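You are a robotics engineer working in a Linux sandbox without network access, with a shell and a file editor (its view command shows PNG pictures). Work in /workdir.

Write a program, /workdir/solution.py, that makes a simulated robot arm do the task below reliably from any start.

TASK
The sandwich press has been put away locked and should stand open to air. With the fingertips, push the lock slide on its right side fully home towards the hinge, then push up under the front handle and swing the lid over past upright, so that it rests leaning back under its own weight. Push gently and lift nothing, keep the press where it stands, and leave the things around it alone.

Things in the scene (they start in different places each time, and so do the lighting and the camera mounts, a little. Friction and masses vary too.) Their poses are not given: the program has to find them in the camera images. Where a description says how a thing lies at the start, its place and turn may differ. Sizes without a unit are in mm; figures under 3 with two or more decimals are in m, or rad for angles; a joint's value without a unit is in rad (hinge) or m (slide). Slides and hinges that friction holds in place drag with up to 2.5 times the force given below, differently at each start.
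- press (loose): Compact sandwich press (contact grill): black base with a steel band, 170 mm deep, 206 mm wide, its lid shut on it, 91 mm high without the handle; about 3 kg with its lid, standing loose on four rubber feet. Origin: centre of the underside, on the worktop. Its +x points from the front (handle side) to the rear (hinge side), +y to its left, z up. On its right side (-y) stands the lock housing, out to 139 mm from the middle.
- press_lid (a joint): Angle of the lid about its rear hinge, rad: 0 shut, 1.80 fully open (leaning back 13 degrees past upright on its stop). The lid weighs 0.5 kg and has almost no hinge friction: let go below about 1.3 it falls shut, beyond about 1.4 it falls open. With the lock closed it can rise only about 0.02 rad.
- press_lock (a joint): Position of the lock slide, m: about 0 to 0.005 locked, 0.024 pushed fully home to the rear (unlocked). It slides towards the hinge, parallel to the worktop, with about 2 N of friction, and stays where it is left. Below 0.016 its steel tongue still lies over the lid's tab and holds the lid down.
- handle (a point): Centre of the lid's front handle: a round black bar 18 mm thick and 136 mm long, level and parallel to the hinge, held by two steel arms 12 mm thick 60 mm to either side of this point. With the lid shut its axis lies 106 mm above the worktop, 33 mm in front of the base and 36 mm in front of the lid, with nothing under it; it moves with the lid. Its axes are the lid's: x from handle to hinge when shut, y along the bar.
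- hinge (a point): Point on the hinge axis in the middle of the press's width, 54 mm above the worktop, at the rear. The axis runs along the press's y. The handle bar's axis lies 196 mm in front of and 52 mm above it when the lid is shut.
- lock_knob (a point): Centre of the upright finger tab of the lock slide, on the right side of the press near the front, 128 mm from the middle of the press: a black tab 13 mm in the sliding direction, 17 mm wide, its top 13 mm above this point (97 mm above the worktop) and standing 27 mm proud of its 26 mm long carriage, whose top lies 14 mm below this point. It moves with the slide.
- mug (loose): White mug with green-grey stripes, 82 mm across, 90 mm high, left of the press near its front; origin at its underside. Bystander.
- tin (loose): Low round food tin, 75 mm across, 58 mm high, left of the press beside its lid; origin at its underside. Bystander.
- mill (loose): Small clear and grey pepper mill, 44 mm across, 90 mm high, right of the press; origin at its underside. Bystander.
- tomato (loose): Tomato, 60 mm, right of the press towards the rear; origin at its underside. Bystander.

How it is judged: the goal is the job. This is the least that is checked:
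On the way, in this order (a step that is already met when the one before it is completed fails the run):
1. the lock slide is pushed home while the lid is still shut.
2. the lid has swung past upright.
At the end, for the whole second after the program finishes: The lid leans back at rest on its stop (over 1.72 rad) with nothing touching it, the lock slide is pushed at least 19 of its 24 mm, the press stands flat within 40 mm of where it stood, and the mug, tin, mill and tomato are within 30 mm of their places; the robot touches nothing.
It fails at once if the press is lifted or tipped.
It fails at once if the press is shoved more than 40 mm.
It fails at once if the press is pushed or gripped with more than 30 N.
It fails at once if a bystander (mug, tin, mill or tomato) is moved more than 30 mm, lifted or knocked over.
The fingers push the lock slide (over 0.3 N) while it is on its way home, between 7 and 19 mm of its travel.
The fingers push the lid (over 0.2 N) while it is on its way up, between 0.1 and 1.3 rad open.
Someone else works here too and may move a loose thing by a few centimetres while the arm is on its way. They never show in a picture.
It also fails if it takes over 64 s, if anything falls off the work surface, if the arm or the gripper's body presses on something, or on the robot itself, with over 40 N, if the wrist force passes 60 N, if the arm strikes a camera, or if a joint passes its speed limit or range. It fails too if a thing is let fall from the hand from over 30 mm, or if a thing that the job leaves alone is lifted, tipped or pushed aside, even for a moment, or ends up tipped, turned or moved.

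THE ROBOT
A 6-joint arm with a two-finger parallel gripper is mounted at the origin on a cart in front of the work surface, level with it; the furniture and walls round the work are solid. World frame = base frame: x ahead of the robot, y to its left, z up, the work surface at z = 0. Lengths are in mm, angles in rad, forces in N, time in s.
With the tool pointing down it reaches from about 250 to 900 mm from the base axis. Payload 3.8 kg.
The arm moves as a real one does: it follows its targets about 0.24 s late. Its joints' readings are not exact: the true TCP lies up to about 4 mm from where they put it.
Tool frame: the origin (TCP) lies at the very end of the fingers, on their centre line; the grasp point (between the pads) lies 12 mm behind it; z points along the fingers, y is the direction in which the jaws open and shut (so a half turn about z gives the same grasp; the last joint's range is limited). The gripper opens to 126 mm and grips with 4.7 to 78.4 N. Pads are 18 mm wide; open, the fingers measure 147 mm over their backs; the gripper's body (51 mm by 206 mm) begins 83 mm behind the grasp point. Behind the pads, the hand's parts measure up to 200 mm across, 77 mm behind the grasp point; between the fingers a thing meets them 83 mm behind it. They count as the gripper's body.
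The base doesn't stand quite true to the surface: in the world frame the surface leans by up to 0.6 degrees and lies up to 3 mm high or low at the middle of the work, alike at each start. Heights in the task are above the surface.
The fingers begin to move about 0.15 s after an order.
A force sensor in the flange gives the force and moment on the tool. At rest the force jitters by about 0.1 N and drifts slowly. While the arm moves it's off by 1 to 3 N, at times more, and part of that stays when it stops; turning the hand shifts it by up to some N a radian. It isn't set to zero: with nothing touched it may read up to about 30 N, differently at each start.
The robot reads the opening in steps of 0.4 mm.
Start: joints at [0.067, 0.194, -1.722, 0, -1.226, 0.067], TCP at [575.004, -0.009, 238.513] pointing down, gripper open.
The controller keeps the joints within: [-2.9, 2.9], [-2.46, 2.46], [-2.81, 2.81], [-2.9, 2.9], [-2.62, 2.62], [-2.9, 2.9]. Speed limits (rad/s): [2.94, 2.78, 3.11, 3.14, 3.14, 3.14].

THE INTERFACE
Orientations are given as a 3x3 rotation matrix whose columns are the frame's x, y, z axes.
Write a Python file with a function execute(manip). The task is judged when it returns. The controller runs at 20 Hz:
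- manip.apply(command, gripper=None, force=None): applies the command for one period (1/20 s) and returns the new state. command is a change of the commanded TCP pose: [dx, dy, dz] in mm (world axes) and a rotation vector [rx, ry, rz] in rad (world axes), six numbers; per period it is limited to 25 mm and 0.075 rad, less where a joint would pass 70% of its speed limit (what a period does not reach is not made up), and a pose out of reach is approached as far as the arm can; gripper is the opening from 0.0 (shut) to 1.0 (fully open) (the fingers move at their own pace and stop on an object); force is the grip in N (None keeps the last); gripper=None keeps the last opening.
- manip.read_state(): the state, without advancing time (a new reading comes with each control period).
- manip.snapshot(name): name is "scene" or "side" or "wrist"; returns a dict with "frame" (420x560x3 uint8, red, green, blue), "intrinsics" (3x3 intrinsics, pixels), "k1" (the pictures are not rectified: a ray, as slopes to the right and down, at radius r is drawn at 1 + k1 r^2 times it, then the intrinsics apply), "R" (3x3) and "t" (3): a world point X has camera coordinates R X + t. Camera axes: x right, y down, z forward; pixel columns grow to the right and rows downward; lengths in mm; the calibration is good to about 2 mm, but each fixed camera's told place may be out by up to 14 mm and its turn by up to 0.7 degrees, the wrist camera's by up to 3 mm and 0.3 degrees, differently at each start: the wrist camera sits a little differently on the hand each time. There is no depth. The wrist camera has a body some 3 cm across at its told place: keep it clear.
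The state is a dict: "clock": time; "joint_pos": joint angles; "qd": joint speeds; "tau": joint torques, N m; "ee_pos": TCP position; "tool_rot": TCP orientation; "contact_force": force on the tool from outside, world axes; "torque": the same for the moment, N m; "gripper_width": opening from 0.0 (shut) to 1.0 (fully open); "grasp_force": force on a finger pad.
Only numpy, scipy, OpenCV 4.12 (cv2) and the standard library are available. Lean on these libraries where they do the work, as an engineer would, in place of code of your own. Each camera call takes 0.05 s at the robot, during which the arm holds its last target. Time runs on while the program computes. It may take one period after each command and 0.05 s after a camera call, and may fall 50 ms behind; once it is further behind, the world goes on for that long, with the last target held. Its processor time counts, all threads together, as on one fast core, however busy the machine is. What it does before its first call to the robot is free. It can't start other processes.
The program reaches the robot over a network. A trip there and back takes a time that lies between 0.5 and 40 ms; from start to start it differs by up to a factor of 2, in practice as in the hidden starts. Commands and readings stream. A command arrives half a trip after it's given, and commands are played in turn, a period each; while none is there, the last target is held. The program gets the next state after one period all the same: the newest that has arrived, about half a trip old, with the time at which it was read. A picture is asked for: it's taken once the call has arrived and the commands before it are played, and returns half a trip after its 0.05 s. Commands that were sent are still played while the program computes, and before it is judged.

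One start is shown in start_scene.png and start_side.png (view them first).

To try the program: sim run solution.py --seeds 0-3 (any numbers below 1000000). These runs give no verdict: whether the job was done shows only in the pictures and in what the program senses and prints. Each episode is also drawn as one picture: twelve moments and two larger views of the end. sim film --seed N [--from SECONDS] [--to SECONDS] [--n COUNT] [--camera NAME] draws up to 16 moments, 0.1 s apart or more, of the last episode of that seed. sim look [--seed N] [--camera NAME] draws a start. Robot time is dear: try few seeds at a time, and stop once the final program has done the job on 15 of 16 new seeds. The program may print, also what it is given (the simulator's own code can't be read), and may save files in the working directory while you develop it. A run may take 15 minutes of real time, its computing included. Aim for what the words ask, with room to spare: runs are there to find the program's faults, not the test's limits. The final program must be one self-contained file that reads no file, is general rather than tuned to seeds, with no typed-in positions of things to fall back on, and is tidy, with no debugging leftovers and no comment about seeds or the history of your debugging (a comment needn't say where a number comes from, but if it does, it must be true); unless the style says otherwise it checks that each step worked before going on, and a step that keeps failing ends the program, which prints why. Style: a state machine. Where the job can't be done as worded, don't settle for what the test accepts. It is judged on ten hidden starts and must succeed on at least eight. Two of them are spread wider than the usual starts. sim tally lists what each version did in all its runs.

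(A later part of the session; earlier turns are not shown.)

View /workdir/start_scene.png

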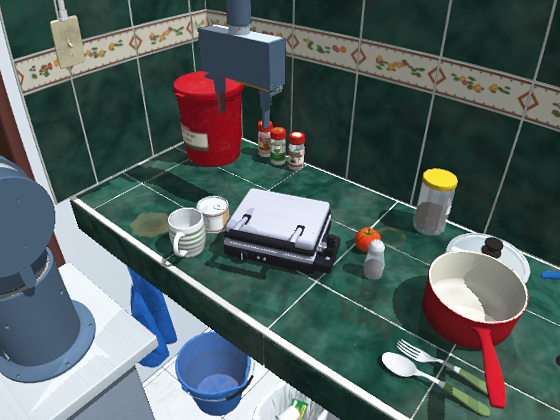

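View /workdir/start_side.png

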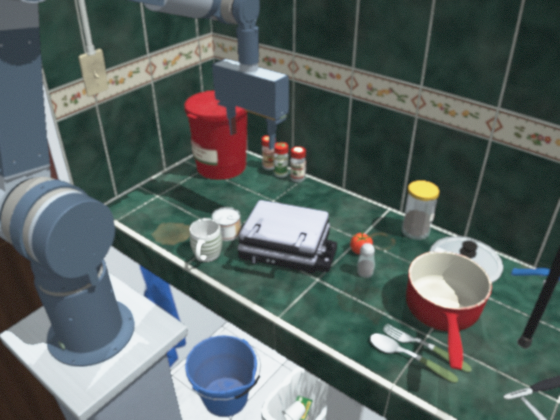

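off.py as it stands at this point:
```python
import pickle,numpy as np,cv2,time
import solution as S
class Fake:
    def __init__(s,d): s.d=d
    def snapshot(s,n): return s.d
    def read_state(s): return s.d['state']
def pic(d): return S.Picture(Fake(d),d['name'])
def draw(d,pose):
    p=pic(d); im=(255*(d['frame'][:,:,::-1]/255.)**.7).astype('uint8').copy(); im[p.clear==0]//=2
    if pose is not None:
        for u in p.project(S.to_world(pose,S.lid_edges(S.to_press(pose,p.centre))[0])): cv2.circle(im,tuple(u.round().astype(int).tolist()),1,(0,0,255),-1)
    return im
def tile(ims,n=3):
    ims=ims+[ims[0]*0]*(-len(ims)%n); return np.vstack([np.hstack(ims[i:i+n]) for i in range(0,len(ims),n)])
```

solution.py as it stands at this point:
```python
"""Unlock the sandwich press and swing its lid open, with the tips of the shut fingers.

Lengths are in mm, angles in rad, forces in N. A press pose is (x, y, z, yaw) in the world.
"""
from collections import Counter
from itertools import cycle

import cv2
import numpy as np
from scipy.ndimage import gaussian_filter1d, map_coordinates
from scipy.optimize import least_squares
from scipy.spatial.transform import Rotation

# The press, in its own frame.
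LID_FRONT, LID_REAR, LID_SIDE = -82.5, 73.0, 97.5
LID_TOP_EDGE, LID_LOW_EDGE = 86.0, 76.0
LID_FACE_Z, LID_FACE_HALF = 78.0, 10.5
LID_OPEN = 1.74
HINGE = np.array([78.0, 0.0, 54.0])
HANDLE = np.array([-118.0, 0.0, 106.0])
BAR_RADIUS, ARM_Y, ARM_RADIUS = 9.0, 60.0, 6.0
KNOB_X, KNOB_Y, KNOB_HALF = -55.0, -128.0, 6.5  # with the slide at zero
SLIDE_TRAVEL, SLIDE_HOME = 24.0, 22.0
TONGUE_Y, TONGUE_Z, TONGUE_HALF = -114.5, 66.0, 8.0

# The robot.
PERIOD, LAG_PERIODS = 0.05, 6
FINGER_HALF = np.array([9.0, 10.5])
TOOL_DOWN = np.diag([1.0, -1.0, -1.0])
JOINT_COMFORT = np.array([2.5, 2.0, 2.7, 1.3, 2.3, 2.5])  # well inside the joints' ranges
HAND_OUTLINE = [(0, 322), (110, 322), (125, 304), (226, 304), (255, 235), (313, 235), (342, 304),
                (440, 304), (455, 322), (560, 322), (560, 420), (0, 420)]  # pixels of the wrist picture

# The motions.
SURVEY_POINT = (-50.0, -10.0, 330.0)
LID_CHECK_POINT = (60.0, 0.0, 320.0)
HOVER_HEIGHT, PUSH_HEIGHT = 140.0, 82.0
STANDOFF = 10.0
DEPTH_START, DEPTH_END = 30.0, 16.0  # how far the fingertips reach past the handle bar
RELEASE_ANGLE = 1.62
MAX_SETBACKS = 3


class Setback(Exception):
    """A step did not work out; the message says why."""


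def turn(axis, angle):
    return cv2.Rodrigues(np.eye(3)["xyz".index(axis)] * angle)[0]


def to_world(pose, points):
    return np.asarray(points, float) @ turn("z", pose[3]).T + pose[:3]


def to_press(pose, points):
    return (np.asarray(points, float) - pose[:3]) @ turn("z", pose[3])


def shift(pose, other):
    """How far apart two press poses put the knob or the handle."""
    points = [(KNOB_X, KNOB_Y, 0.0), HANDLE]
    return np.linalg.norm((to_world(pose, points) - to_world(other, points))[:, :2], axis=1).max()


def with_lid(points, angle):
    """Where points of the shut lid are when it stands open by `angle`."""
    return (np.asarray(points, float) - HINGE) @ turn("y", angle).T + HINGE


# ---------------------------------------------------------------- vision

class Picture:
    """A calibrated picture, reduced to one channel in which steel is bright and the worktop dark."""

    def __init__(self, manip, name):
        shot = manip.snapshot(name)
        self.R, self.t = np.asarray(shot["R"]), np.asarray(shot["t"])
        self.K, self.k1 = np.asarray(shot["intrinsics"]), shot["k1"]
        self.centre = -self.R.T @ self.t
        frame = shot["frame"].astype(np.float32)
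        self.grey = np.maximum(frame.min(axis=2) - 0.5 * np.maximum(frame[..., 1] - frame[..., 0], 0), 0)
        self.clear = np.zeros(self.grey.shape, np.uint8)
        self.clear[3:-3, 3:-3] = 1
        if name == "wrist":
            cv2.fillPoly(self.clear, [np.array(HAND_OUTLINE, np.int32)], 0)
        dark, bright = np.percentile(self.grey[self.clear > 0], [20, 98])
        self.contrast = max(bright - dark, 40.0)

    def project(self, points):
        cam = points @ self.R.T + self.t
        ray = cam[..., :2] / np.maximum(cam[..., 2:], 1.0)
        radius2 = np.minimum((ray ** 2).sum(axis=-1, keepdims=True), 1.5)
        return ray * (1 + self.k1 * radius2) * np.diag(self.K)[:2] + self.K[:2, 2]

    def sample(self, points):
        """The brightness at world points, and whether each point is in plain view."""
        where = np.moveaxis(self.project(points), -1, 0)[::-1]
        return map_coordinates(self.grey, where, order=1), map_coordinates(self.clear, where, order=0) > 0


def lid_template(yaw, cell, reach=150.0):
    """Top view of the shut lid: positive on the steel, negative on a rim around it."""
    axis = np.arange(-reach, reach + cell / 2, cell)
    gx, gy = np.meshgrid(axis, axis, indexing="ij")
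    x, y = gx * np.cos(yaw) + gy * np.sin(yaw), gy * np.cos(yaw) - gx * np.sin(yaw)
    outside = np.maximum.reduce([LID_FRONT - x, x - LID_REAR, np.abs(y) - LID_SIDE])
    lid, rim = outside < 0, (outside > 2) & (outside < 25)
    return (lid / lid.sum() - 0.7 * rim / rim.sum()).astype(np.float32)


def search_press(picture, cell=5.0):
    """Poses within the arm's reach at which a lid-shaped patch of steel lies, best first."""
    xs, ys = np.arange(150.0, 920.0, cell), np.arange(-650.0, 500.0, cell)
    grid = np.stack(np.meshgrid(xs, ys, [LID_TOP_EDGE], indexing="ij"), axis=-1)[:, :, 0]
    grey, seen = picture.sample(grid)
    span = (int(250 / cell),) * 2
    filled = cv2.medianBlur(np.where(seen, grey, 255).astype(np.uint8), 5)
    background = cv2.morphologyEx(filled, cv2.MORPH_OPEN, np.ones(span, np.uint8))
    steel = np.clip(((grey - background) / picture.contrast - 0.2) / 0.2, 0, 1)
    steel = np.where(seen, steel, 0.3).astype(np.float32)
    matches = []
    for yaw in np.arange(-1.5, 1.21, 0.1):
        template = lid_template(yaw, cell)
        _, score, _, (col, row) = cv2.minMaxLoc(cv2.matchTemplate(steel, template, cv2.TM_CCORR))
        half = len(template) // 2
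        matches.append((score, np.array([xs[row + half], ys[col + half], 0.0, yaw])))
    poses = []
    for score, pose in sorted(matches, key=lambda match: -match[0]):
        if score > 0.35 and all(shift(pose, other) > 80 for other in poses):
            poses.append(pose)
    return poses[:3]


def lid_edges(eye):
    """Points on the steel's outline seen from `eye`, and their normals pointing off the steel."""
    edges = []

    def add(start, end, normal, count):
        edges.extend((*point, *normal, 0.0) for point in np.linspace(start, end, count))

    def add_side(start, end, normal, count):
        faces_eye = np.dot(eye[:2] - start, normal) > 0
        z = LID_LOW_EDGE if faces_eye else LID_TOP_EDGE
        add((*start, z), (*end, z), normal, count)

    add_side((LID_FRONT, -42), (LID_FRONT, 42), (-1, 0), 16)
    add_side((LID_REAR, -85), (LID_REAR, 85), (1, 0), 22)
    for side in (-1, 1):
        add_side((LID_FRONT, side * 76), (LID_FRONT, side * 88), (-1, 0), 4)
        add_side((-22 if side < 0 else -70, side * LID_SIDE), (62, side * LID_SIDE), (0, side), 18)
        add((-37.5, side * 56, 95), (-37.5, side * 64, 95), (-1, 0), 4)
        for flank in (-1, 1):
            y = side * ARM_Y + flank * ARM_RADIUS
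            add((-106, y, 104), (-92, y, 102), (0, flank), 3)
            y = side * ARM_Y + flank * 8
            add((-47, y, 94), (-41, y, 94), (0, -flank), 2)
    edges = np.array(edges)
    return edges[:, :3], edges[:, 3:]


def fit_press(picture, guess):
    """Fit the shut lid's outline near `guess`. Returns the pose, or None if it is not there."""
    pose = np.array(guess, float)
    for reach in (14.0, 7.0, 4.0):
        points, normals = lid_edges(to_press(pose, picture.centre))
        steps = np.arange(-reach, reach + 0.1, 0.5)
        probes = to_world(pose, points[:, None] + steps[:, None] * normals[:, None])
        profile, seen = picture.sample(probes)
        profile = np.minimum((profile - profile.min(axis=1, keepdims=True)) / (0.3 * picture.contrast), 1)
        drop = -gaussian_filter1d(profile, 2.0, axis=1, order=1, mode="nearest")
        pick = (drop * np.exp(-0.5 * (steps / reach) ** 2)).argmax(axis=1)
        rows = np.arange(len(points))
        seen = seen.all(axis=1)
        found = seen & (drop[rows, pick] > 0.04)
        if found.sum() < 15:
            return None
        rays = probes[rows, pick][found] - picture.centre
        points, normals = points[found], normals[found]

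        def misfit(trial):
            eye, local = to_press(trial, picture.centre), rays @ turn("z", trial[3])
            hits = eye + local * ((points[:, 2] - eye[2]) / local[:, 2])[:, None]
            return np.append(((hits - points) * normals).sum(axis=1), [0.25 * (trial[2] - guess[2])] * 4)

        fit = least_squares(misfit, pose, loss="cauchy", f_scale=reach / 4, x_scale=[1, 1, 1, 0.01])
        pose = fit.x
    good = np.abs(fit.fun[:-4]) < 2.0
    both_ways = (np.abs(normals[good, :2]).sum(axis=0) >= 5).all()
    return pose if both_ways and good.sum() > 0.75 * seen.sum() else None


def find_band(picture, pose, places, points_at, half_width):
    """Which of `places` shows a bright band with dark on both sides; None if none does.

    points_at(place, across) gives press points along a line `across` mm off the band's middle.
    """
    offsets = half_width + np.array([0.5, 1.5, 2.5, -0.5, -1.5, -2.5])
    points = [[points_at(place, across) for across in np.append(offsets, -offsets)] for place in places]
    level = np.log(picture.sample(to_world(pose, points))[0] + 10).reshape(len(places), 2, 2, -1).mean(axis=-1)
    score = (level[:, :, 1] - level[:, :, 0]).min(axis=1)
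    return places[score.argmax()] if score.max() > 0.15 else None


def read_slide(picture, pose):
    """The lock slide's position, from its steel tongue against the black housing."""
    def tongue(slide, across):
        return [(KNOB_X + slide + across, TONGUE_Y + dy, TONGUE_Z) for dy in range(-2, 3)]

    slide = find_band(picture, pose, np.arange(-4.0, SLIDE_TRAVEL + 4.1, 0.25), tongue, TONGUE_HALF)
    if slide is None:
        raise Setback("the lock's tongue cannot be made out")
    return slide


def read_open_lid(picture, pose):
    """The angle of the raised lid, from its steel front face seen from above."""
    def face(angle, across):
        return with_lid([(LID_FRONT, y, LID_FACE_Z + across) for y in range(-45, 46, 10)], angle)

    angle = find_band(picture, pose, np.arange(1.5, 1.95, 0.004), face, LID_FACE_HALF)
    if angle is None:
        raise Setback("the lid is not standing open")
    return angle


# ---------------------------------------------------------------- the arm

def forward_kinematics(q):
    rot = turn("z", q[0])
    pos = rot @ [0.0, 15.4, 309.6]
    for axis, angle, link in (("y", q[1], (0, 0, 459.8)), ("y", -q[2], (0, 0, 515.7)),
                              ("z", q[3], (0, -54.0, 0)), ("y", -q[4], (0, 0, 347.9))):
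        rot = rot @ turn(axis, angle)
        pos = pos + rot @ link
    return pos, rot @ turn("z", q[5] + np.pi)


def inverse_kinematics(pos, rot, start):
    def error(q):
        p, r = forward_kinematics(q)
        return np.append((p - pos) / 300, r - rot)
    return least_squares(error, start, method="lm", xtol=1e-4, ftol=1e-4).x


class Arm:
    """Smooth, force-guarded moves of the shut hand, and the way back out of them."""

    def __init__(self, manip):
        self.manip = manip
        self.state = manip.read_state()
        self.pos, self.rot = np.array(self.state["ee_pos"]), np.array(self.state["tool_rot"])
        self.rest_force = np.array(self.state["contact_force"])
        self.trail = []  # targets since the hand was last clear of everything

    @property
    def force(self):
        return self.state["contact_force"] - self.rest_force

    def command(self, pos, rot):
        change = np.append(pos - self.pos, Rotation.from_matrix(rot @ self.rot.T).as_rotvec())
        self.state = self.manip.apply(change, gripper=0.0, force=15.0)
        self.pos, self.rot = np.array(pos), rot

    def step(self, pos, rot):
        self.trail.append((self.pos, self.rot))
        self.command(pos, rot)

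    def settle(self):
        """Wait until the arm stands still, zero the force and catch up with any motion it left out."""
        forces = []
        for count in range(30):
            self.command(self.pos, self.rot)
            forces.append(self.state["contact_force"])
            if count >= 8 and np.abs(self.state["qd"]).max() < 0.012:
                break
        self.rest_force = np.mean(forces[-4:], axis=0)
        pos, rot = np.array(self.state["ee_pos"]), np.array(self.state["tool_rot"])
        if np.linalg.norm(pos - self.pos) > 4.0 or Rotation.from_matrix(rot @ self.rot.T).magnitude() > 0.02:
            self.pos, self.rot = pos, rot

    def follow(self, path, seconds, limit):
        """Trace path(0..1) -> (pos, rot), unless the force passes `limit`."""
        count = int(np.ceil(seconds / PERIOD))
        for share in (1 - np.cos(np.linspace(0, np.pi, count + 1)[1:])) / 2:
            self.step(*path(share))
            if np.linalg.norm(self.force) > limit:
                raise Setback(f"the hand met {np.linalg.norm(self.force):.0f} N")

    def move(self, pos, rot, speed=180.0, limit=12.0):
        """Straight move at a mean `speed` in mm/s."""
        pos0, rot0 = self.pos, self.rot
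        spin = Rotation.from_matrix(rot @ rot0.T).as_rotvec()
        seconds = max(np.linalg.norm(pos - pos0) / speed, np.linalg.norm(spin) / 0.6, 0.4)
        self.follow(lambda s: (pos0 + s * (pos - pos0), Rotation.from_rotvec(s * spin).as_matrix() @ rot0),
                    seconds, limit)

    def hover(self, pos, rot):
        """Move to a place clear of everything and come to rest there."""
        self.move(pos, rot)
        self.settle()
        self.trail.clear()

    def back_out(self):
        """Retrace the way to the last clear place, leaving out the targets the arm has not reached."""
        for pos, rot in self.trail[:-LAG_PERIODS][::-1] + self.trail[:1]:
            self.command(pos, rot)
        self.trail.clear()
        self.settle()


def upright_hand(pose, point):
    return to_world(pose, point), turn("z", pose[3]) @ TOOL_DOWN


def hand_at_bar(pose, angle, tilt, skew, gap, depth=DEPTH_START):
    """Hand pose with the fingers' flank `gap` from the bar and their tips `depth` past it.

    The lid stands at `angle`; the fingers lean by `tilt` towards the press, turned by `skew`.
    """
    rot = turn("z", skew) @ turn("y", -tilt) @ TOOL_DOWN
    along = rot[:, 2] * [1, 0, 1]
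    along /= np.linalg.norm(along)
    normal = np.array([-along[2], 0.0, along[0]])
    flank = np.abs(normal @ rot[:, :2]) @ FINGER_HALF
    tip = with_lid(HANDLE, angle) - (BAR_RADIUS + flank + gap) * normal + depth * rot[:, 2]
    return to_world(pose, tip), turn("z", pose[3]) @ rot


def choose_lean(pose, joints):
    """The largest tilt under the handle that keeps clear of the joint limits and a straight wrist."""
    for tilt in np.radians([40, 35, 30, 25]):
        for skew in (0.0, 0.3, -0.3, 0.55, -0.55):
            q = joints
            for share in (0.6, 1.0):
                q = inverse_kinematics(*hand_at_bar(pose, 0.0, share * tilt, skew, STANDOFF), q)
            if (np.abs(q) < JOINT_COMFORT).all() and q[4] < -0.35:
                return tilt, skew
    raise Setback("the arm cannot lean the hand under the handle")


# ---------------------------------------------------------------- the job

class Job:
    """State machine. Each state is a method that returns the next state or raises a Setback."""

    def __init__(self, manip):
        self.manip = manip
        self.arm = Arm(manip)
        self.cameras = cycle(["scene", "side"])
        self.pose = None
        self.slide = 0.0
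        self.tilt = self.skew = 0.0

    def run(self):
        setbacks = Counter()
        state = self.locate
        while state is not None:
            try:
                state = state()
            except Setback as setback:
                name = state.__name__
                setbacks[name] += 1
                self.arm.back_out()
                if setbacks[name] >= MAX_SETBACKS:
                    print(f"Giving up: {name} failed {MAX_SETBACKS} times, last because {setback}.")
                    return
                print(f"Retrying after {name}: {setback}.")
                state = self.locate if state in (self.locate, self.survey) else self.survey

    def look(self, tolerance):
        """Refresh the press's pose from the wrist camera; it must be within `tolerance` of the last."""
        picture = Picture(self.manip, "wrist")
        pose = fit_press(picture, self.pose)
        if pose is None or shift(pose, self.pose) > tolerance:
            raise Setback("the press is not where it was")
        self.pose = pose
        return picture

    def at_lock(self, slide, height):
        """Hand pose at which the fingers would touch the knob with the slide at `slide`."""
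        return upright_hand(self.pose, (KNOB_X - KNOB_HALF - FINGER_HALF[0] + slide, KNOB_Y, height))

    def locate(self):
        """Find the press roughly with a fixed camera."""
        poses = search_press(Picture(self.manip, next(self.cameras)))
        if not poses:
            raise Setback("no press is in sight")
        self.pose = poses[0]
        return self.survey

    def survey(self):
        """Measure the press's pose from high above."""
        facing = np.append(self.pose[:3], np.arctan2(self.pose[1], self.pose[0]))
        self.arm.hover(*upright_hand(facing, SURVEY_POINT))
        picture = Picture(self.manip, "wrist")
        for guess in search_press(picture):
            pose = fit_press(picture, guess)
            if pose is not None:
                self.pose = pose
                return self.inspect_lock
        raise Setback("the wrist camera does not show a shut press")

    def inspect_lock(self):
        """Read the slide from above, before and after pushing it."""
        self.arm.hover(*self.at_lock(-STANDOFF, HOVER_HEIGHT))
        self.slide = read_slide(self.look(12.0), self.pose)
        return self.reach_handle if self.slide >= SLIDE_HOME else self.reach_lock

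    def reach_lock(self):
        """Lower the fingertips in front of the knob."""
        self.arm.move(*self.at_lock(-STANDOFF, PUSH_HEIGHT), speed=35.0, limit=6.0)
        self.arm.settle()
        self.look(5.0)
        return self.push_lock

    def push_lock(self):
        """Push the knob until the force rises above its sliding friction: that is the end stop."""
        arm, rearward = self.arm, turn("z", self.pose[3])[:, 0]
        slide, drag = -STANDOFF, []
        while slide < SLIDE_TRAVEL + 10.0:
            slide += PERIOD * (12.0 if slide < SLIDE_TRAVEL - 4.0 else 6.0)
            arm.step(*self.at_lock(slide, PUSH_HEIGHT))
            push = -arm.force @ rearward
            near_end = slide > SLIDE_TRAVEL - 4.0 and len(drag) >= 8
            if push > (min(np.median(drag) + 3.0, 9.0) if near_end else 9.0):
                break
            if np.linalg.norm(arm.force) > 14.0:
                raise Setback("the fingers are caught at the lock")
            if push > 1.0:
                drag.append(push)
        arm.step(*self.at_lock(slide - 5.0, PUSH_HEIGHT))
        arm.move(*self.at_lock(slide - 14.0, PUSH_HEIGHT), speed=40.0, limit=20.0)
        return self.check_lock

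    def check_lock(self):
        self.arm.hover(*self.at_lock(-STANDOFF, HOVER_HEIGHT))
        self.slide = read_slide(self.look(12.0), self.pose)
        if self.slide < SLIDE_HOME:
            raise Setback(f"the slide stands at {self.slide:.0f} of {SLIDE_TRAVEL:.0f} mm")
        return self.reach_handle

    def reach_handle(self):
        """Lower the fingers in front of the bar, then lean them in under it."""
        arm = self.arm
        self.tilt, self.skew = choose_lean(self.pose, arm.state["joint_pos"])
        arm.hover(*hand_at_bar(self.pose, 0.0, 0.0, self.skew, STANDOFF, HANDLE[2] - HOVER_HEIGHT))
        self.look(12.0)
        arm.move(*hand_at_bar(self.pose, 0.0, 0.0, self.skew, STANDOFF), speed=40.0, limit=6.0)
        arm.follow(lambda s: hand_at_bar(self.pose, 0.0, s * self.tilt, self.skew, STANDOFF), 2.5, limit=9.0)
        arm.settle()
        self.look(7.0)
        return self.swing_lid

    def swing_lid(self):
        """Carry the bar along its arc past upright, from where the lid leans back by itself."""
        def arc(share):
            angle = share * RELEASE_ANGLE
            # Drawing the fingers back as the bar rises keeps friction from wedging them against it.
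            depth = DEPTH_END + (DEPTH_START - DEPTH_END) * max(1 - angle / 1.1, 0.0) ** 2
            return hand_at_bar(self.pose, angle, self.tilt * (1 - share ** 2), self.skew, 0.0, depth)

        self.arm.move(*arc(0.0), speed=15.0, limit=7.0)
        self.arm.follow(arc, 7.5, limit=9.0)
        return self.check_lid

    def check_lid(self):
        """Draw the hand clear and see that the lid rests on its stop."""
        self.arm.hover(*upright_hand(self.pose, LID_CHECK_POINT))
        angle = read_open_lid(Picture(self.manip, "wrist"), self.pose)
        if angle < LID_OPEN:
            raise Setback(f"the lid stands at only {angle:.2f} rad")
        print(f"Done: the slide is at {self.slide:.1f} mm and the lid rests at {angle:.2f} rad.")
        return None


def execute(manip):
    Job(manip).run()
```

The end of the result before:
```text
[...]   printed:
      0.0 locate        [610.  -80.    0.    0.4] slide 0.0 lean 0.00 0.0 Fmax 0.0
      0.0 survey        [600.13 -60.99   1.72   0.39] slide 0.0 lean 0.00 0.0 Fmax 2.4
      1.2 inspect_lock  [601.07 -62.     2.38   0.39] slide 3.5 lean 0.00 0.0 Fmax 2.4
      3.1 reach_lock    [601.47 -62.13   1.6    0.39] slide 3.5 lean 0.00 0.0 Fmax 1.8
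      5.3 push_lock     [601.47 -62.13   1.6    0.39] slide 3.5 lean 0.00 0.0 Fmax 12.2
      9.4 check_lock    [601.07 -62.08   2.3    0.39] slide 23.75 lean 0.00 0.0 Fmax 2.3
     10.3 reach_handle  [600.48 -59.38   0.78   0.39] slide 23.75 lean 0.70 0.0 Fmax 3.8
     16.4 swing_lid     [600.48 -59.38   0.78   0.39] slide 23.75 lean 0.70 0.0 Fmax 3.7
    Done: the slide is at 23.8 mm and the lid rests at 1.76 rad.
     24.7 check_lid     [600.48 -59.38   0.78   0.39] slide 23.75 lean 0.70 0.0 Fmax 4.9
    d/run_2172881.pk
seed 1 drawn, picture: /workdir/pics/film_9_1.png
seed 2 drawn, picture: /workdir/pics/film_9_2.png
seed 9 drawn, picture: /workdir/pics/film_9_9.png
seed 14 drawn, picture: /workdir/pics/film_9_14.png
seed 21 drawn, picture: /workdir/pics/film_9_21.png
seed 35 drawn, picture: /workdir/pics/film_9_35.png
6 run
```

```bash
cd /workdir; python3 -c "
from off import *
ims=[]
for f in (2172604,2172258,2172529):
  log,pics=pickle.load(open(f'd/run_{f}.pk','rb'))
  pose=[s['pose'] for s in log if s.get('mark')=='survey'][0]
  ims+=[draw(pics[1],pose),draw(pics[2],pose),draw(pics[2],S.fit_press(pic(pics[2]),pose))]
cv2.imwrite('m.png',tile(ims))
"
```

View /workdir/m.png

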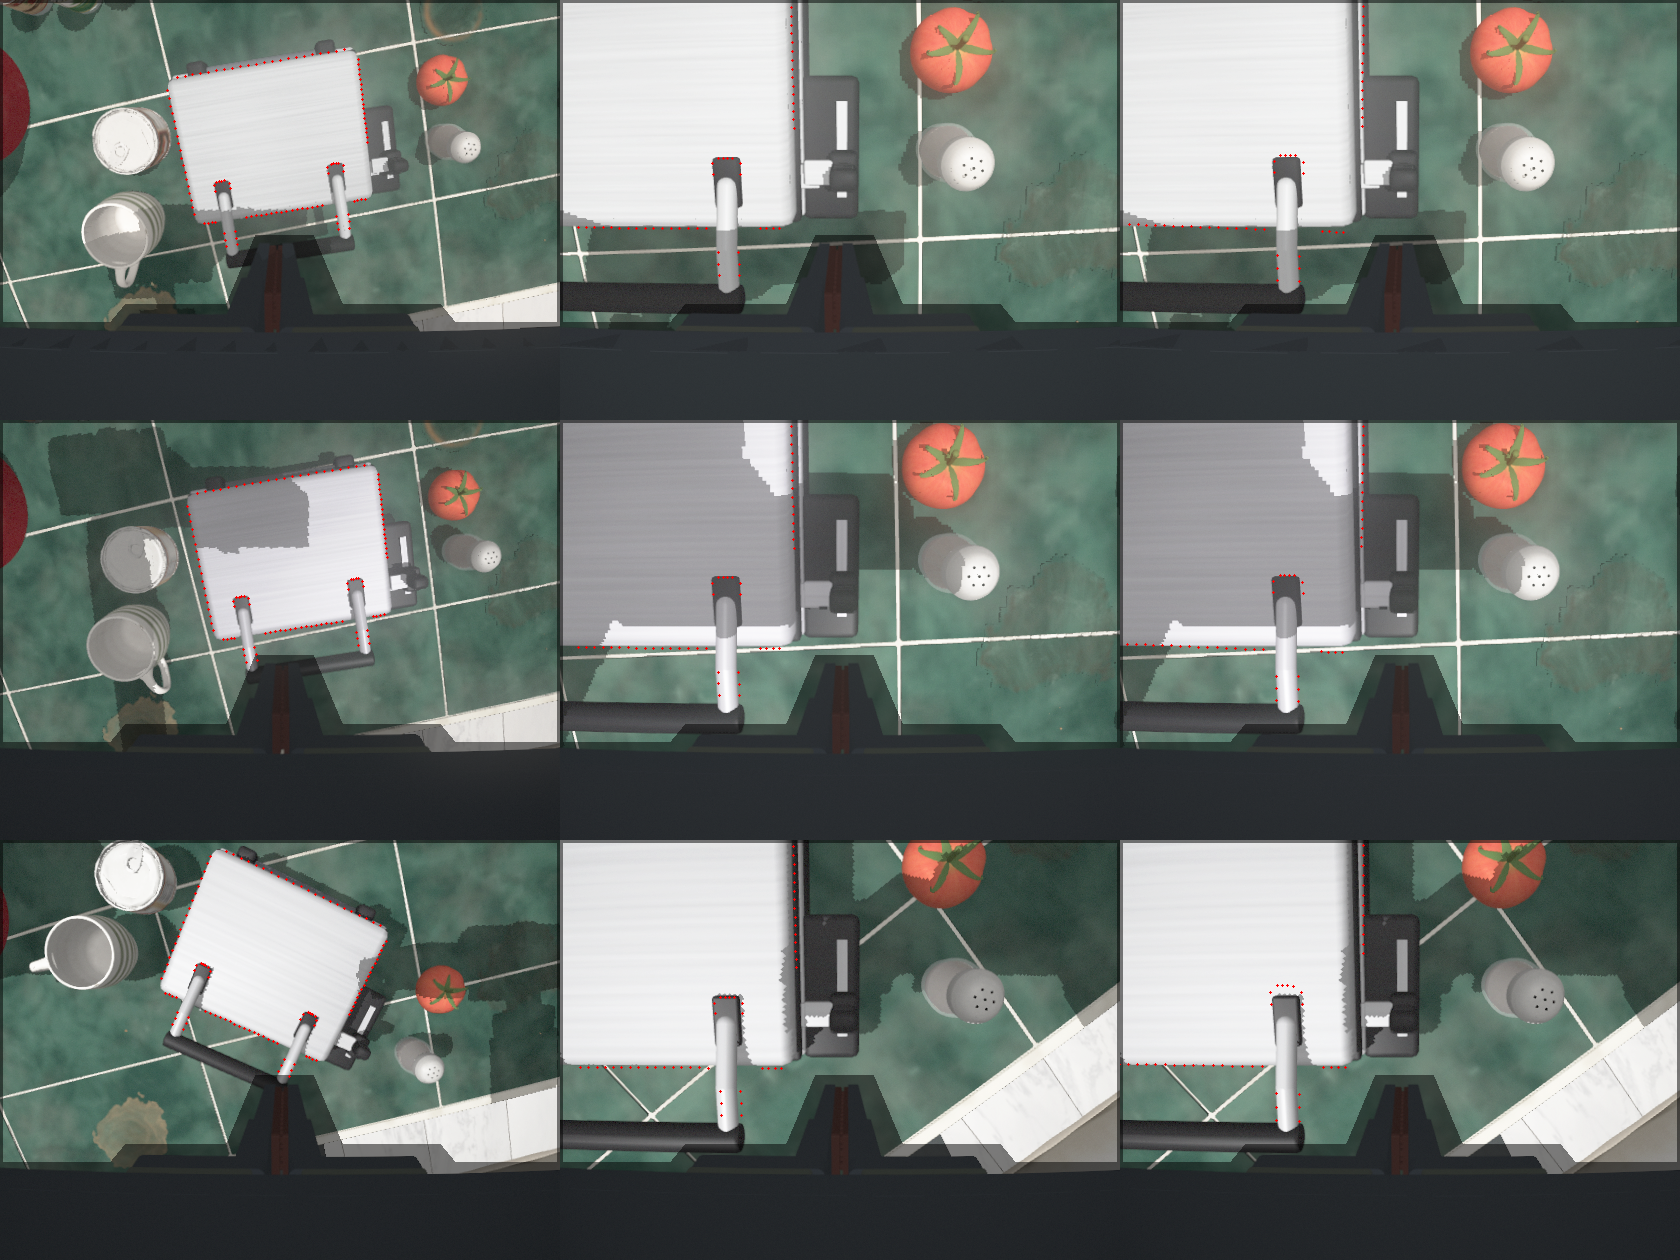

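```bash
cd /workdir; python3 - <<'E'
s=open('solution.py').read()
a=s.index('def fit_press');b=s.index('def find_band')
s=s[:a]+'''def fit_press(picture, guess, close_up=False):
    """Fit the shut lid's outline near `guess`. Returns the pose, or None if it is not there.

    A close-up shows too little of the lid to tell its height, so there the height is kept.
    """
    pose = np.array(guess, float)
    free = [0, 1, 3] if close_up else [0, 1, 2, 3]
    for reach in (7.0, 5.0, 3.5) if close_up else (14.0, 7.0, 3.5):
        points, normals = lid_edges(to_press(pose, picture.centre))
        steps = np.arange(-reach, reach + 0.1, 0.5)
        probes = to_world(pose, points[:, None] + steps[:, None] * normals[:, None])
        profile, seen = picture.sample(probes)
        # The running minimum hides bright things beyond the edge, such as grout and the base's band.
        profile = np.sqrt(np.minimum.accumulate(profile, axis=1))
        drop = -gaussian_filter1d(profile, 1.5, axis=1, order=1, mode="nearest")
        seen = seen.all(axis=1)
        found = seen & (drop.max(axis=1) > 0.015 * np.sqrt(picture.contrast))
        if found.sum() < 15:
            return None
        rays = probes[found, drop[found].argmax(axis=1)] - picture.centre
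        points, normals = points[found], normals[found]

        def misfit(values):
            trial = pose.copy()
            trial[free] = values
            eye, local = to_press(trial, picture.centre), rays @ turn("z", trial[3])
            hits = eye + local * ((points[:, 2] - eye[2]) / local[:, 2])[:, None]
            return ((hits - points) * normals).sum(axis=1)

        fit = least_squares(misfit, pose[free], loss="cauchy", f_scale=reach / 4, x_scale="jac")
        pose[free] = fit.x
    good = np.abs(fit.fun) < 2.0
    both_ways = (np.abs(normals[good, :2]).sum(axis=0) >= 5).all()
    on_worktop = abs(pose[2]) < 12.0
    return pose if both_ways and on_worktop and good.sum() > 0.75 * seen.sum() else None


'''+s[b:]
s=s.replace("LID_TOP_EDGE, LID_LOW_EDGE = 86.0, 76.0","LID_TOP_EDGE, LID_LOW_EDGE = 86.0, 69.0")
s=s.replace("fit_press(picture, self.pose)","fit_press(picture, self.pose, close_up=True)")
open('solution.py','w').write(s)
E
cat > re.py.tmp <<'E'
E
rm re.py.tmp; cat > replay.py <<'E'
import sys,glob,pickle,numpy as np,cv2
src=open('solution.py').read().replace("    on_worktop =","    Q.append((int(good.sum()),int(seen.sum())))\n    on_worktop =")
import solution as S; S.Q=[]; exec(src,S.__dict__)
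from off import *
np.set_printoptions(suppress=True,precision=2,linewidth=170)
rng=np.random.default_rng(0)
for f in sys.argv[1:] or sorted(glob.glob('d/run_*')):
    log,pics=pickle.load(open(f,'rb'));print(f)
    pose=None;n=0
    for d in pics:
        if d['name']!='wrist':continue
        n+=1
        if n>7:break
        p=pic(d);s=d['state'];z=s['ee_pos'][2]
        if z>325 and (pose is None or np.linalg.norm(s['ee_pos'][:2])<np.linalg.norm(pose[:2])):
            fits=[(S.fit_press(p,g),S.Q[-1]) for g in S.search_press(p)];print('  survey',*fits);pose=[a for a,b in fits if a is not None][0]
        elif z>200:
            try:print('  lid',S.read_open_lid(p,pose))
            except S.Setback as e:print(e)
        else:
            q=S.fit_press(p,pose,True);o=S.Q[-1];sl=''
            if q is not None and S.to_press(pose,s['ee_pos'])[1]<-100: sl=S.read_slide(p,q)
            errs=[]
            for k in range(6):
                r=S.fit_press(p,pose+rng.uniform(-1,1,4)*[3,3,0,.01],True);errs.append(99 if r is None or q is None else S.shift(r,q))
            bad=[]
            for k in range(12):
                a=rng.uniform(0,7);r=S.fit_press(p,pose+np.r_[np.array([np.cos(a),np.sin(a)])*rng.uniform(10,45),0,0],True)
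                if r is not None and S.shift(r,pose)>5: bad.append(S.shift(r,pose))
            print('  z',round(z),None if q is None else q-pose,o,sl,'jitter',round(max(errs),1),'false',np.array(bad))
E
python3 replay.py
```

```text
d/run_2168900.pk
  survey (array([ 531.76, -186.36,    1.52,   -0.38]), (105, 110)) (None, (49, 102)) (None, (18, 99))
  z 146 [ 1.6  0.   0.  -0. ] (49, 49) 0.25 jitter 0.1 false []
  z 85 [ 1.85 -0.01  0.    0.  ] (35, 36) -0.25 jitter 0.2 false []
  z 142 [ 1.55  0.01  0.   -0.  ] (49, 49) 24.25 jitter 0.1 false []
  z 146 [ 0.2  -1.49  0.    0.  ] (51, 54)  jitter 0.1 false []
  z 73 None (44, 67)  jitter 99 false []
  z 116 None (38, 99)  jitter 99 false []
d/run_2171252.pk
  survey (array([ 531.71, -186.39,    1.48,   -0.38]), (104, 110)) (None, (48, 101)) (None, (21, 97))
  z 145 [ 1.62  0.01  0.   -0.  ] (49, 49) 0.25 jitter 0.1 false []
  z 87 [1.79 0.05 0.   0.  ] (35, 36) -0.25 jitter 0.2 false []
  z 144 [ 1.58  0.11  0.   -0.  ] (48, 49) 24.25 jitter 0.2 false []
  z 146 [ 0.24 -1.49  0.    0.  ] (53, 54)  jitter 0.2 false []
  z 68 None (46, 67)  jitter 99 false []
  lid 1.7920000000000003
d/run_2172258.pk
  survey (array([ 565.4 , -133.9 ,    0.9 ,   -0.05]), (106, 109)) (None, (42, 108)) (None, (18, 110))
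  z 144 [ 1.04  0.97  0.   -0.  ] (49, 49) 2.0 jitter 0.2 false []
  survey (array([ 565.49, -133.7 ,    1.09,   -0.05]), (108, 110)) (None, (15, 108)) (None, (17, 105))
  z 144 [0.97 0.74 0.   0.  ] (48, 49) 1.75 jitter 0.1 false []
  survey (array([ 565.57, -133.71,    1.16,   -0.05]), (106, 110)) (None, (16, 108)) (None, (16, 105))
  z 144 [ 0.92  0.67  0.   -0.  ] (47, 49) 2.0 jitter 0.3 false []
d/run_2172529.pk
  survey (array([ 543.4 , -134.9 ,    0.52,   -0.68]), (104, 109)) (None, (51, 110)) (None, (23, 107))
  z 144 [ 2.55  1.22  0.   -0.  ] (49, 49) 1.75 jitter 0.1 false []
  survey (array([ 543.41, -134.9 ,    0.55,   -0.68]), (101, 107)) (None, (52, 106)) (None, (18, 106))
  z 144 [ 2.56  1.17  0.   -0.  ] (49, 49) 1.75 jitter 0.1 false []
  z 87 [ 2.9  1.3  0.  -0. ] (36, 37) 1.0 jitter 0.2 false []
  z 144 [ 2.46  1.24  0.   -0.  ] (48, 49) 23.75 jitter 0.2 false []
  z 145 [1.75 0.62 0.   0.  ] (58, 60)  jitter 0.1 false []
d/run_2172604.pk
  survey (array([ 579.66, -112.95,    1.25,   -0.04]), (105, 110)) (None, (39, 104)) (None, (20, 100))
  z 145 [ 1.02  0.99  0.   -0.  ] (49, 49) 3.0 jitter 0.1 false []
  z 101 [1.28 1.39 0.   0.  ] (41, 41) 2.75 jitter 0.1 false []
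  z 157 [ 1.16  1.25  0.   -0.  ] (48, 50) 3.0 jitter 0.1 false []
  survey (array([ 579.5 , -112.85,    1.02,   -0.04]), (106, 110)) (None, (52, 110)) (None, (15, 106))
  z 146 [ 1.14  0.95  0.   -0.  ] (48, 49) 3.0 jitter 0.1 false []
  z 101 [1.43 1.3  0.   0.  ] (41, 41) 2.75 jitter 0.2 false [10.59 10.66]
d/run_2172614.pk
  survey (array([ 489.32, -214.53,   -0.33,    0.05]), (105, 107)) (None, (18, 110)) (None, (45, 109))
  z 144 [1.   2.68 0.   0.  ] (47, 49) 1.0 jitter 0.1 false []
  z 99 [0.91 2.94 0.   0.  ] (41, 41) 0.75 jitter 0.2 false []
  z 156 [1.03 2.74 0.   0.  ] (47, 50) 0.75 jitter 0.1 false []
  survey (array([ 489.19, -214.41,   -0.37,    0.05]), (102, 105)) (None, (13, 110)) (None, (29, 110))
  z 144 [1.11 2.71 0.   0.  ] (45, 49) 0.5 jitter 0.2 false []
  z 99 [1.   2.77 0.   0.  ] (40, 41) 0.75 jitter 0.2 false []
d/run_2172662.pk
  survey (array([ 547.31, -188.26,    0.21,   -0.85]), (95, 100)) (None, (52, 97)) (None, (23, 106))
  z 144 [2.4  0.37 0.   0.  ] (49, 49) 2.0 jitter 0.2 false []
  z 86 [2.7  1.01 0.   0.01] (37, 37) 1.5 jitter 0.2 false []
  z 144 [2.4 0.  0.  0. ] (48, 49) 24.0 jitter 0.2 false []
  z 145 [ 1.4  -1.56  0.    0.01] (58, 60)  jitter 0.2 false []
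  z 68 None (54, 77)  jitter 99 false []
  lid 1.7920000000000003
d/run_2172881.pk
  survey (array([599.55, -61.16,  -0.67,   0.39]), (98, 104)) (None, (48, 101)) (None, (13, 108))
  z 144 [ 0.49 -0.05  0.   -0.  ] (49, 49) 3.25 jitter 0.1 false []
  z 86 [ 0.78  0.03  0.   -0.  ] (37, 37) 2.75 jitter 0.2 false [7.28]
  z 142 [ 0.48 -0.03  0.   -0.  ] (49, 49) 24.0 jitter 0.1 false []
  z 143 [ 0.24 -0.86  0.   -0.  ] (60, 61)  jitter 0.1 false []
  z 67 [ 4.98  3.45  0.   -0.  ] (63, 78)  jitter 0.3 false [6.12]
  lid 1.7760000000000002
```

```bash
cd /workdir; python3 -c "
from off import *
np.set_printoptions(suppress=True,linewidth=150,precision=2)
ims=[]
for f in (2171252,2172662,2172881):
  log,pics=pickle.load(open(f'd/run_{f}.pk','rb'))
  w=[d for d in pics if d['name']=='wrist']
  pose=[s['pose'] for s in log if s.get('mark')=='survey'][0]; pose=S.fit_press(pic(w[0]),pose)
  ims+=[draw(w[4],pose),draw(w[5],pose)]
  if f==2172662:
    k=[i for i,s in enumerate(log) if s.get('mark')=='reach_handle'][0];f0=log[k]['contact_force']
    for s in log[k:k+90:2]: print(round(s['clock'],2),S.to_press(pose,s['ee_pos']).round(1),((s['contact_force']-f0)@S.turn('z',pose[3])).round(1),s['qd'])
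cv2.imwrite('m.png',tile(ims[::2]+ims[1::2]))
"
```

View /workdir/m.png

```text
16.51 [-120.6   -6.    68.1] [0. 0. 0.] [ 0.    0.   -0.   -0.01 -0.01  0.01]
16.66 [-120.6   -6.2   68. ] [-0.3  0.   0. ] [ 0.  0. -0.  0. -0. -0.]
16.76 [-120.6   -6.3   68. ] [-0.2 -0.2  0.5] [-0. -0. -0. -0. -0. -0.]
16.86 [-120.5   -6.5   68.1] [-0.3  0.1  0.4] [ 0.    0.    0.   -0.   -0.01 -0.  ]
16.96 [-120.4   -6.7   68.3] [-0.4 -0.1 -0. ] [ 0.    0.    0.   -0.   -0.01 -0.05]
17.06 [-120.3   -7.    68.4] [-0.5  0.4  0.4] [-0.    0.    0.    0.   -0.01 -0.06]
17.16 [-119.9   -7.3   68.7] [-0.2  0.   0.1] [-0.03 -0.    0.03  0.07 -0.01 -0.06]
17.26 [-118.    -6.7   70.7] [ 0.4 -0.2  0.3] [-0.04 -0.04  0.04  0.04 -0.01 -0.06]
17.36 [-115.8   -5.7   73.3] [-0.2 -0.1 -0.5] [-0.03 -0.04  0.03  0.03 -0.01 -0.04]
17.46 [-114.9   -5.7   74.7] [-4.8  0.6 -2.1] [-0.02 -0.02  0.    0.02  0.   -0.03]
17.56 [-114.6   -5.7   75.2] [-7.2  1.2 -1.1] [-0.   -0.01  0.    0.01 -0.   -0.02]
17.66 [-114.5   -5.7   75.5] [-7.4  1.  -0.9] [-0.   -0.01  0.    0.01 -0.   -0.02]
17.76 [-114.5   -5.6   75.9] [-6.4  0.8 -1.3] [-0.   -0.01  0.01  0.02 -0.01 -0.03]
17.86 [-114.2   -5.7   76.9] [-6.8  0.8 -1.1] [-0.   -0.02  0.    0.03 -0.01 -0.03]
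17.96 [-114.    -5.7   78.1] [-5.7  0.1 -1.7] [-0.   -0.03  0.01  0.03 -0.02 -0.04]
18.06 [-113.6   -5.7   79.5] [-4.6  0.8 -1. ] [-0.   -0.03  0.01  0.04 -0.02 -0.06]
18.16 [-113.2   -5.7   81.4] [-4.3 -0.2 -1.4] [-0.01 -0.05  0.01  0.05 -0.03 -0.07]
18.26 [-112.5   -5.7   83.7] [-4.  -0.4 -1. ] [-0.01 -0.05  0.01  0.05 -0.03 -0.08]
18.36 [-111.9   -5.6   86.3] [-3.2 -1.2 -1.7] [-0.01 -0.05  0.02  0.06 -0.03 -0.09]
18.46 [-111.1   -5.6   89. ] [-1.6 -1.3 -2. ] [-0.01 -0.06  0.02  0.06 -0.04 -0.1 ]
18.56 [-110.4   -5.5   91.9] [ 0.1 -1.4 -2.8] [-0.01 -0.06  0.02  0.07 -0.03 -0.11]
18.66 [-109.6   -5.3   95. ] [-1.3 -0.6 -1.6] [-0.01 -0.07  0.02  0.08 -0.03 -0.12]
18.76 [-108.7   -5.1   98.4] [-0.1 -0.5 -2.5] [-0.01 -0.07  0.03  0.09 -0.03 -0.13]
18.86 [-107.7   -4.9  101.9] [-0.4 -1.  -2.6] [-0.02 -0.08  0.03  0.09 -0.04 -0.15]
18.96 [-106.6   -4.8  105.7] [-0.7 -0.7 -2.3] [-0.02 -0.08  0.04  0.1  -0.04 -0.16]
19.06 [-105.3   -4.7  109.7] [ 0.4 -0.2 -2.1] [-0.03 -0.08  0.04  0.1  -0.03 -0.17]
19.16 [-103.9   -4.6  113.8] [-0.9 -0.3 -3.1] [-0.03 -0.09  0.05  0.11 -0.04 -0.18]
19.26 [-102.3   -4.5  118.2] [ 0.1  0.2 -2.7] [-0.04 -0.09  0.05  0.11 -0.04 -0.19]
19.36 [-100.6   -4.4  122.6] [-0.6 -0.2 -1.6] [-0.05 -0.08  0.05  0.12 -0.04 -0.21]
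19.46 [-98.6  -4.3 127.3] [-0.1 -0.1 -3. ] [-0.05 -0.09  0.06  0.13 -0.03 -0.22]
19.56 [-96.5  -4.2 132. ] [-0.  -0.5 -2.6] [-0.06 -0.08  0.07  0.13 -0.03 -0.23]
19.66 [-94.2  -4.1 136.9] [ 0.2 -0.9 -1.9] [-0.07 -0.08  0.07  0.14 -0.03 -0.24]
19.76 [-91.7  -4.  141.8] [ 0.6 -0.3 -2.7] [-0.07 -0.08  0.08  0.14 -0.03 -0.25]
19.86 [-88.9  -3.9 146.8] [ 0.7 -0.4 -2.8] [-0.08 -0.07  0.09  0.15 -0.03 -0.26]
19.96 [-86.   -3.8 151.8] [ 0.1 -0.3 -2.5] [-0.09 -0.07  0.1   0.15 -0.03 -0.28]
20.06 [-82.8  -3.6 156.9] [-0.5 -0.6 -2.2] [-0.1  -0.07  0.1   0.16 -0.03 -0.29]
20.16 [-79.4  -3.5 161.9] [ 0.1 -0.8 -1.9] [-0.1  -0.06  0.11  0.17 -0.03 -0.29]
20.26 [-75.9  -3.4 167. ] [-0.1 -1.3 -1.9] [-0.11 -0.05  0.12  0.18 -0.02 -0.31]
20.36 [-72.1  -3.3 172. ] [-0.2 -0.2 -1.9] [-0.12 -0.05  0.13  0.19 -0.02 -0.32]
20.46 [-68.1  -3.2 176.9] [-0.7 -0.1 -2.1] [-0.12 -0.04  0.14  0.2  -0.02 -0.33]
20.56 [-63.9  -3.1 181.8] [ 0.3 -0.1 -2.7] [-0.13 -0.03  0.15  0.21 -0.02 -0.34]
20.66 [-59.4  -3.  186.5] [-0.1 -0.4 -3. ] [-0.14 -0.02  0.15  0.21 -0.02 -0.34]
20.76 [-54.8  -2.9 191.2] [-0.4 -0.1 -2.5] [-0.14 -0.01  0.17  0.23 -0.03 -0.36]
20.86 [-50.   -2.8 195.7] [-0.6 -0.1 -2.1] [-0.15 -0.    0.17  0.23 -0.03 -0.36]
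20.96 [-45.   -2.6 200.3] [-0.6  0.3 -2.6] [-0.15 -0.    0.18  0.24 -0.03 -0.37]
```

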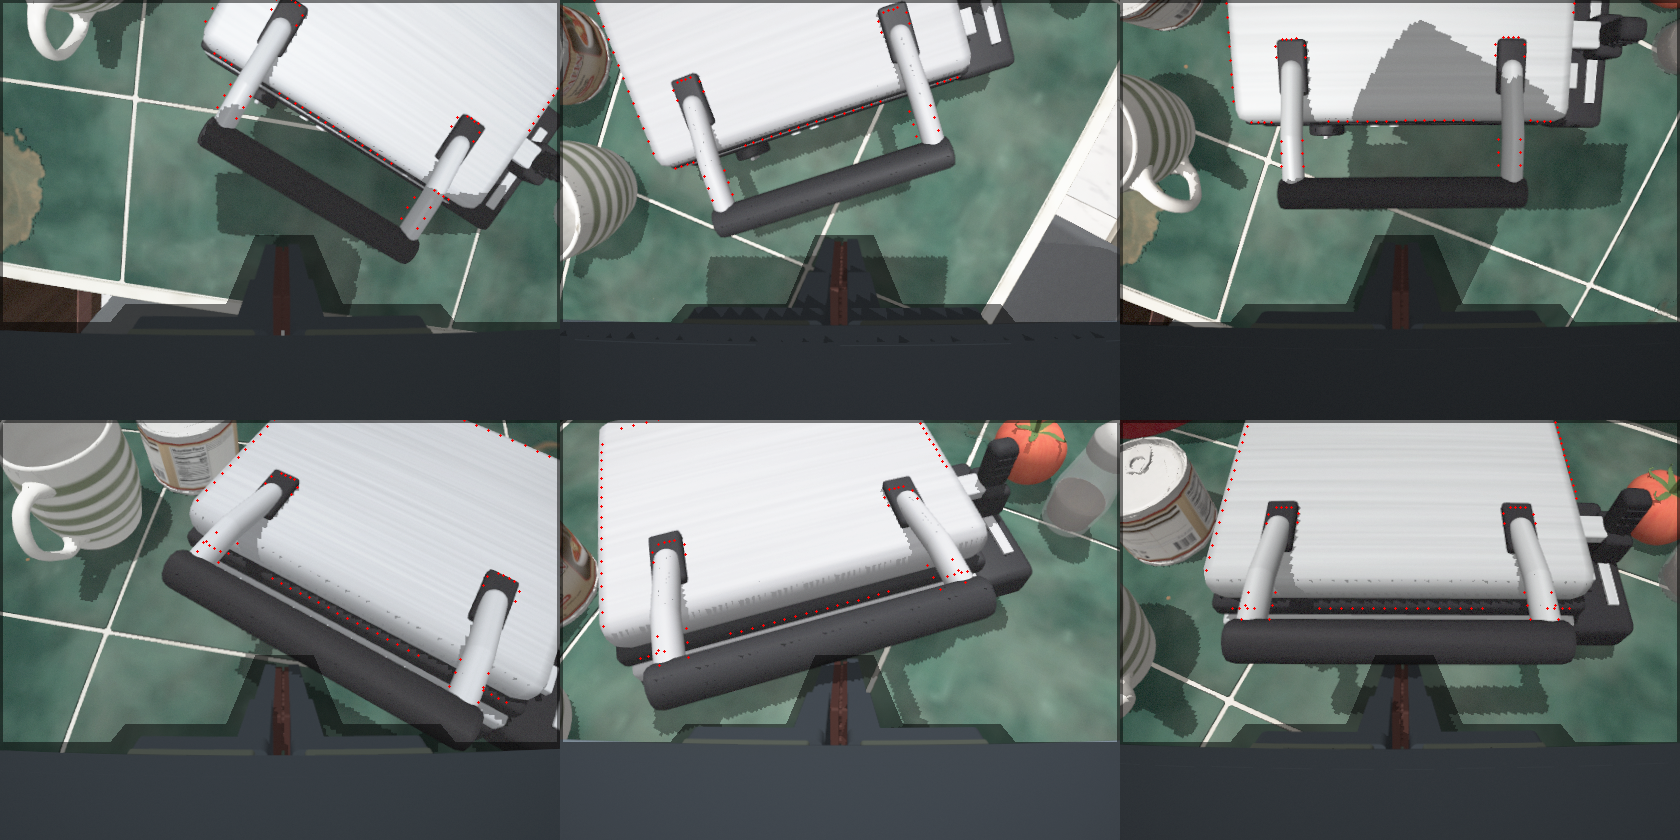

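```bash
cd /workdir; python3 - <<'E'
s=open('solution.py').read()
s=s.replace("LID_TOP_EDGE, LID_LOW_EDGE = 86.0, 69.0","LID_TOP_EDGE, LID_LOW_EDGE = 86.0, 76.0")
s=s.replace("DEPTH_START, DEPTH_END = 30.0, 16.0","DEPTH_START, DEPTH_END = 30.0, 16.0")
s=s.replace("RELEASE_ANGLE = 1.62","ENTRY_ANGLE, RELEASE_ANGLE = -0.065, 1.62  # the swing starts a little below the shut handle")
s=s.replace("FINGER_HALF = np.array([9.0, 10.5])","FINGER_HALF = np.array([9.0, 14.0])  # of the shut fingers, just behind their tips")
s=s.replace("LID_OPEN = 1.74","LID_OPEN = 1.72")
s=s.replace("inverse_kinematics(*hand_at_bar(pose, 0.0, share * tilt, skew, STANDOFF), q)","inverse_kinematics(*leaning_in(pose, tilt, skew, share), q)")
s=s.replace('''def choose_lean''','''def leaning_in(pose, tilt, skew, share):
    """Hand pose on the way (0..1) from upright in front of the bar to leaning in under it."""
    return hand_at_bar(pose, share * ENTRY_ANGLE, share * tilt, skew, (1 - share) * STANDOFF, DEPTH_START)


def swinging(pose, tilt, skew, share):
    """Hand pose on the way (0..1) along the bar's arc, coming upright as the lid does."""
    angle = ENTRY_ANGLE + share * (RELEASE_ANGLE - ENTRY_ANGLE)
    # Drawing the fingers back as the bar rises keeps friction from wedging them against it.
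    depth = DEPTH_END + (DEPTH_START - DEPTH_END) * max(1 - share / 0.65, 0.0) ** 2
    return hand_at_bar(pose, angle, tilt * (1 - share ** 2), skew, 0.0, depth)


def choose_lean''').replace("gap, depth=DEPTH_START)","gap, depth)")
a=s.index("        arm.move(*hand_at_bar(self.pose, 0.0, 0.0, self.skew, STANDOFF), speed");b=s.index("    def check_lid")
s=s[:a]+'''        path = partial(leaning_in, self.pose, self.tilt, self.skew)
        arm.move(*path(0.0), speed=40.0, limit=6.0)
        arm.follow(path, 2.5, limit=9.0)
        arm.settle()
        self.look(9.0, update=False)
        return self.swing_lid

    def swing_lid(self):
        """Carry the bar along its arc past upright, from where the lid leans back by itself."""
        self.arm.follow(partial(swinging, self.pose, self.tilt, self.skew), 8.0, limit=10.0)
        return self.check_lid

'''+s[b:]
s=s.replace("from itertools","from functools import partial\nfrom itertools")
s=s.replace('''    def look(self, tolerance):
        """Refresh the press's pose from the wrist camera; it must be within `tolerance` of the last."""''','''    def look(self, tolerance, update=True):
        """See with the wrist camera that the press is within `tolerance` of its known pose."""''')
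s=s.replace('''was")
        self.pose = pose
''','''was")
        if update:
            self.pose = pose
''').replace("self.look(12.0)","self.look(8.0)")
open('solution.py','w').write(s)
E
python3 replay.py | grep -v "^  z 14"| cut -c1-110
```

```text
d/run_2168900.pk
  survey (array([ 531.76, -186.36,    1.52,   -0.38]), (105, 110)) (None, (49, 102)) (None, (18, 99))
  z 85 [ 1.72 -1.05  0.   -0.  ] (33, 35) 0.0 jitter 0.2 false []
  z 73 [0.38 1.34 0.   0.  ] (63, 69)  jitter 0.5 false []
  z 116 None (38, 100)  jitter 99 false []
d/run_2171252.pk
  survey (array([ 531.71, -186.39,    1.48,   -0.38]), (104, 110)) (None, (48, 101)) (None, (21, 97))
  z 87 [ 1.65 -0.86  0.   -0.  ] (35, 36) 0.0 jitter 0.3 false []
  z 68 [ 0.63  1.08  0.   -0.  ] (62, 68)  jitter 0.3 false []
  lid 1.7920000000000003
d/run_2172258.pk
  survey (array([ 565.4 , -133.9 ,    0.9 ,   -0.05]), (106, 109)) (None, (42, 108)) (None, (18, 110))
  survey (array([ 565.49, -133.7 ,    1.09,   -0.05]), (108, 110)) (None, (15, 108)) (None, (17, 105))
  survey (array([ 565.57, -133.71,    1.16,   -0.05]), (106, 110)) (None, (16, 108)) (None, (16, 105))
d/run_2172529.pk
  survey (array([ 543.4 , -134.9 ,    0.52,   -0.68]), (104, 109)) (None, (51, 110)) (None, (23, 107))
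  survey (array([ 543.41, -134.9 ,    0.55,   -0.68]), (101, 107)) (None, (52, 106)) (None, (18, 106))
  z 87 [ 2.53  0.54  0.   -0.01] (35, 36) 1.25 jitter 0.4 false []
d/run_2172604.pk
  survey (array([ 579.66, -112.95,    1.25,   -0.04]), (105, 110)) (None, (39, 104)) (None, (20, 100))
  z 101 [ 1.37  0.4   0.   -0.  ] (40, 40) 3.25 jitter 0.3 false []
  z 157 [ 1.22  0.55  0.   -0.  ] (48, 50) 3.25 jitter 0.1 false []
  survey (array([ 579.5 , -112.85,    1.02,   -0.04]), (106, 110)) (None, (52, 110)) (None, (15, 106))
  z 101 [ 1.48  0.47  0.   -0.  ] (39, 40) 3.25 jitter 0.3 false [11.05 10.79]
d/run_2172614.pk
  survey (array([ 489.32, -214.53,   -0.33,    0.05]), (105, 107)) (None, (18, 110)) (None, (45, 109))
  z 99 [ 1.18  1.88  0.   -0.  ] (40, 40) 1.25 jitter 0.3 false []
  z 156 [ 1.11  2.19  0.   -0.  ] (46, 50) 1.0 jitter 0.3 false []
  survey (array([ 489.19, -214.41,   -0.37,    0.05]), (102, 105)) (None, (13, 110)) (None, (29, 110))
  z 99 [ 1.26  1.78  0.   -0.  ] (39, 40) 1.0 jitter 0.3 false []
d/run_2172662.pk
  survey (array([ 547.31, -188.26,    0.21,   -0.85]), (95, 100)) (None, (52, 97)) (None, (23, 106))
  z 86 [ 2.18  0.19  0.   -0.  ] (36, 36) 1.75 jitter 0.2 false []
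  z 68 None (48, 79)  jitter 99 false []
  lid 1.7920000000000003
d/run_2172881.pk
  survey (array([599.55, -61.16,  -0.67,   0.39]), (98, 104)) (None, (48, 101)) (None, (13, 108))
  z 86 [ 1.1  -0.88  0.   -0.  ] (36, 36) 2.75 jitter 0.3 false []
  z 67 [ 1.72  1.99  0.   -0.  ] (71, 80)  jitter 0.4 false []
  lid 1.7760000000000002
```

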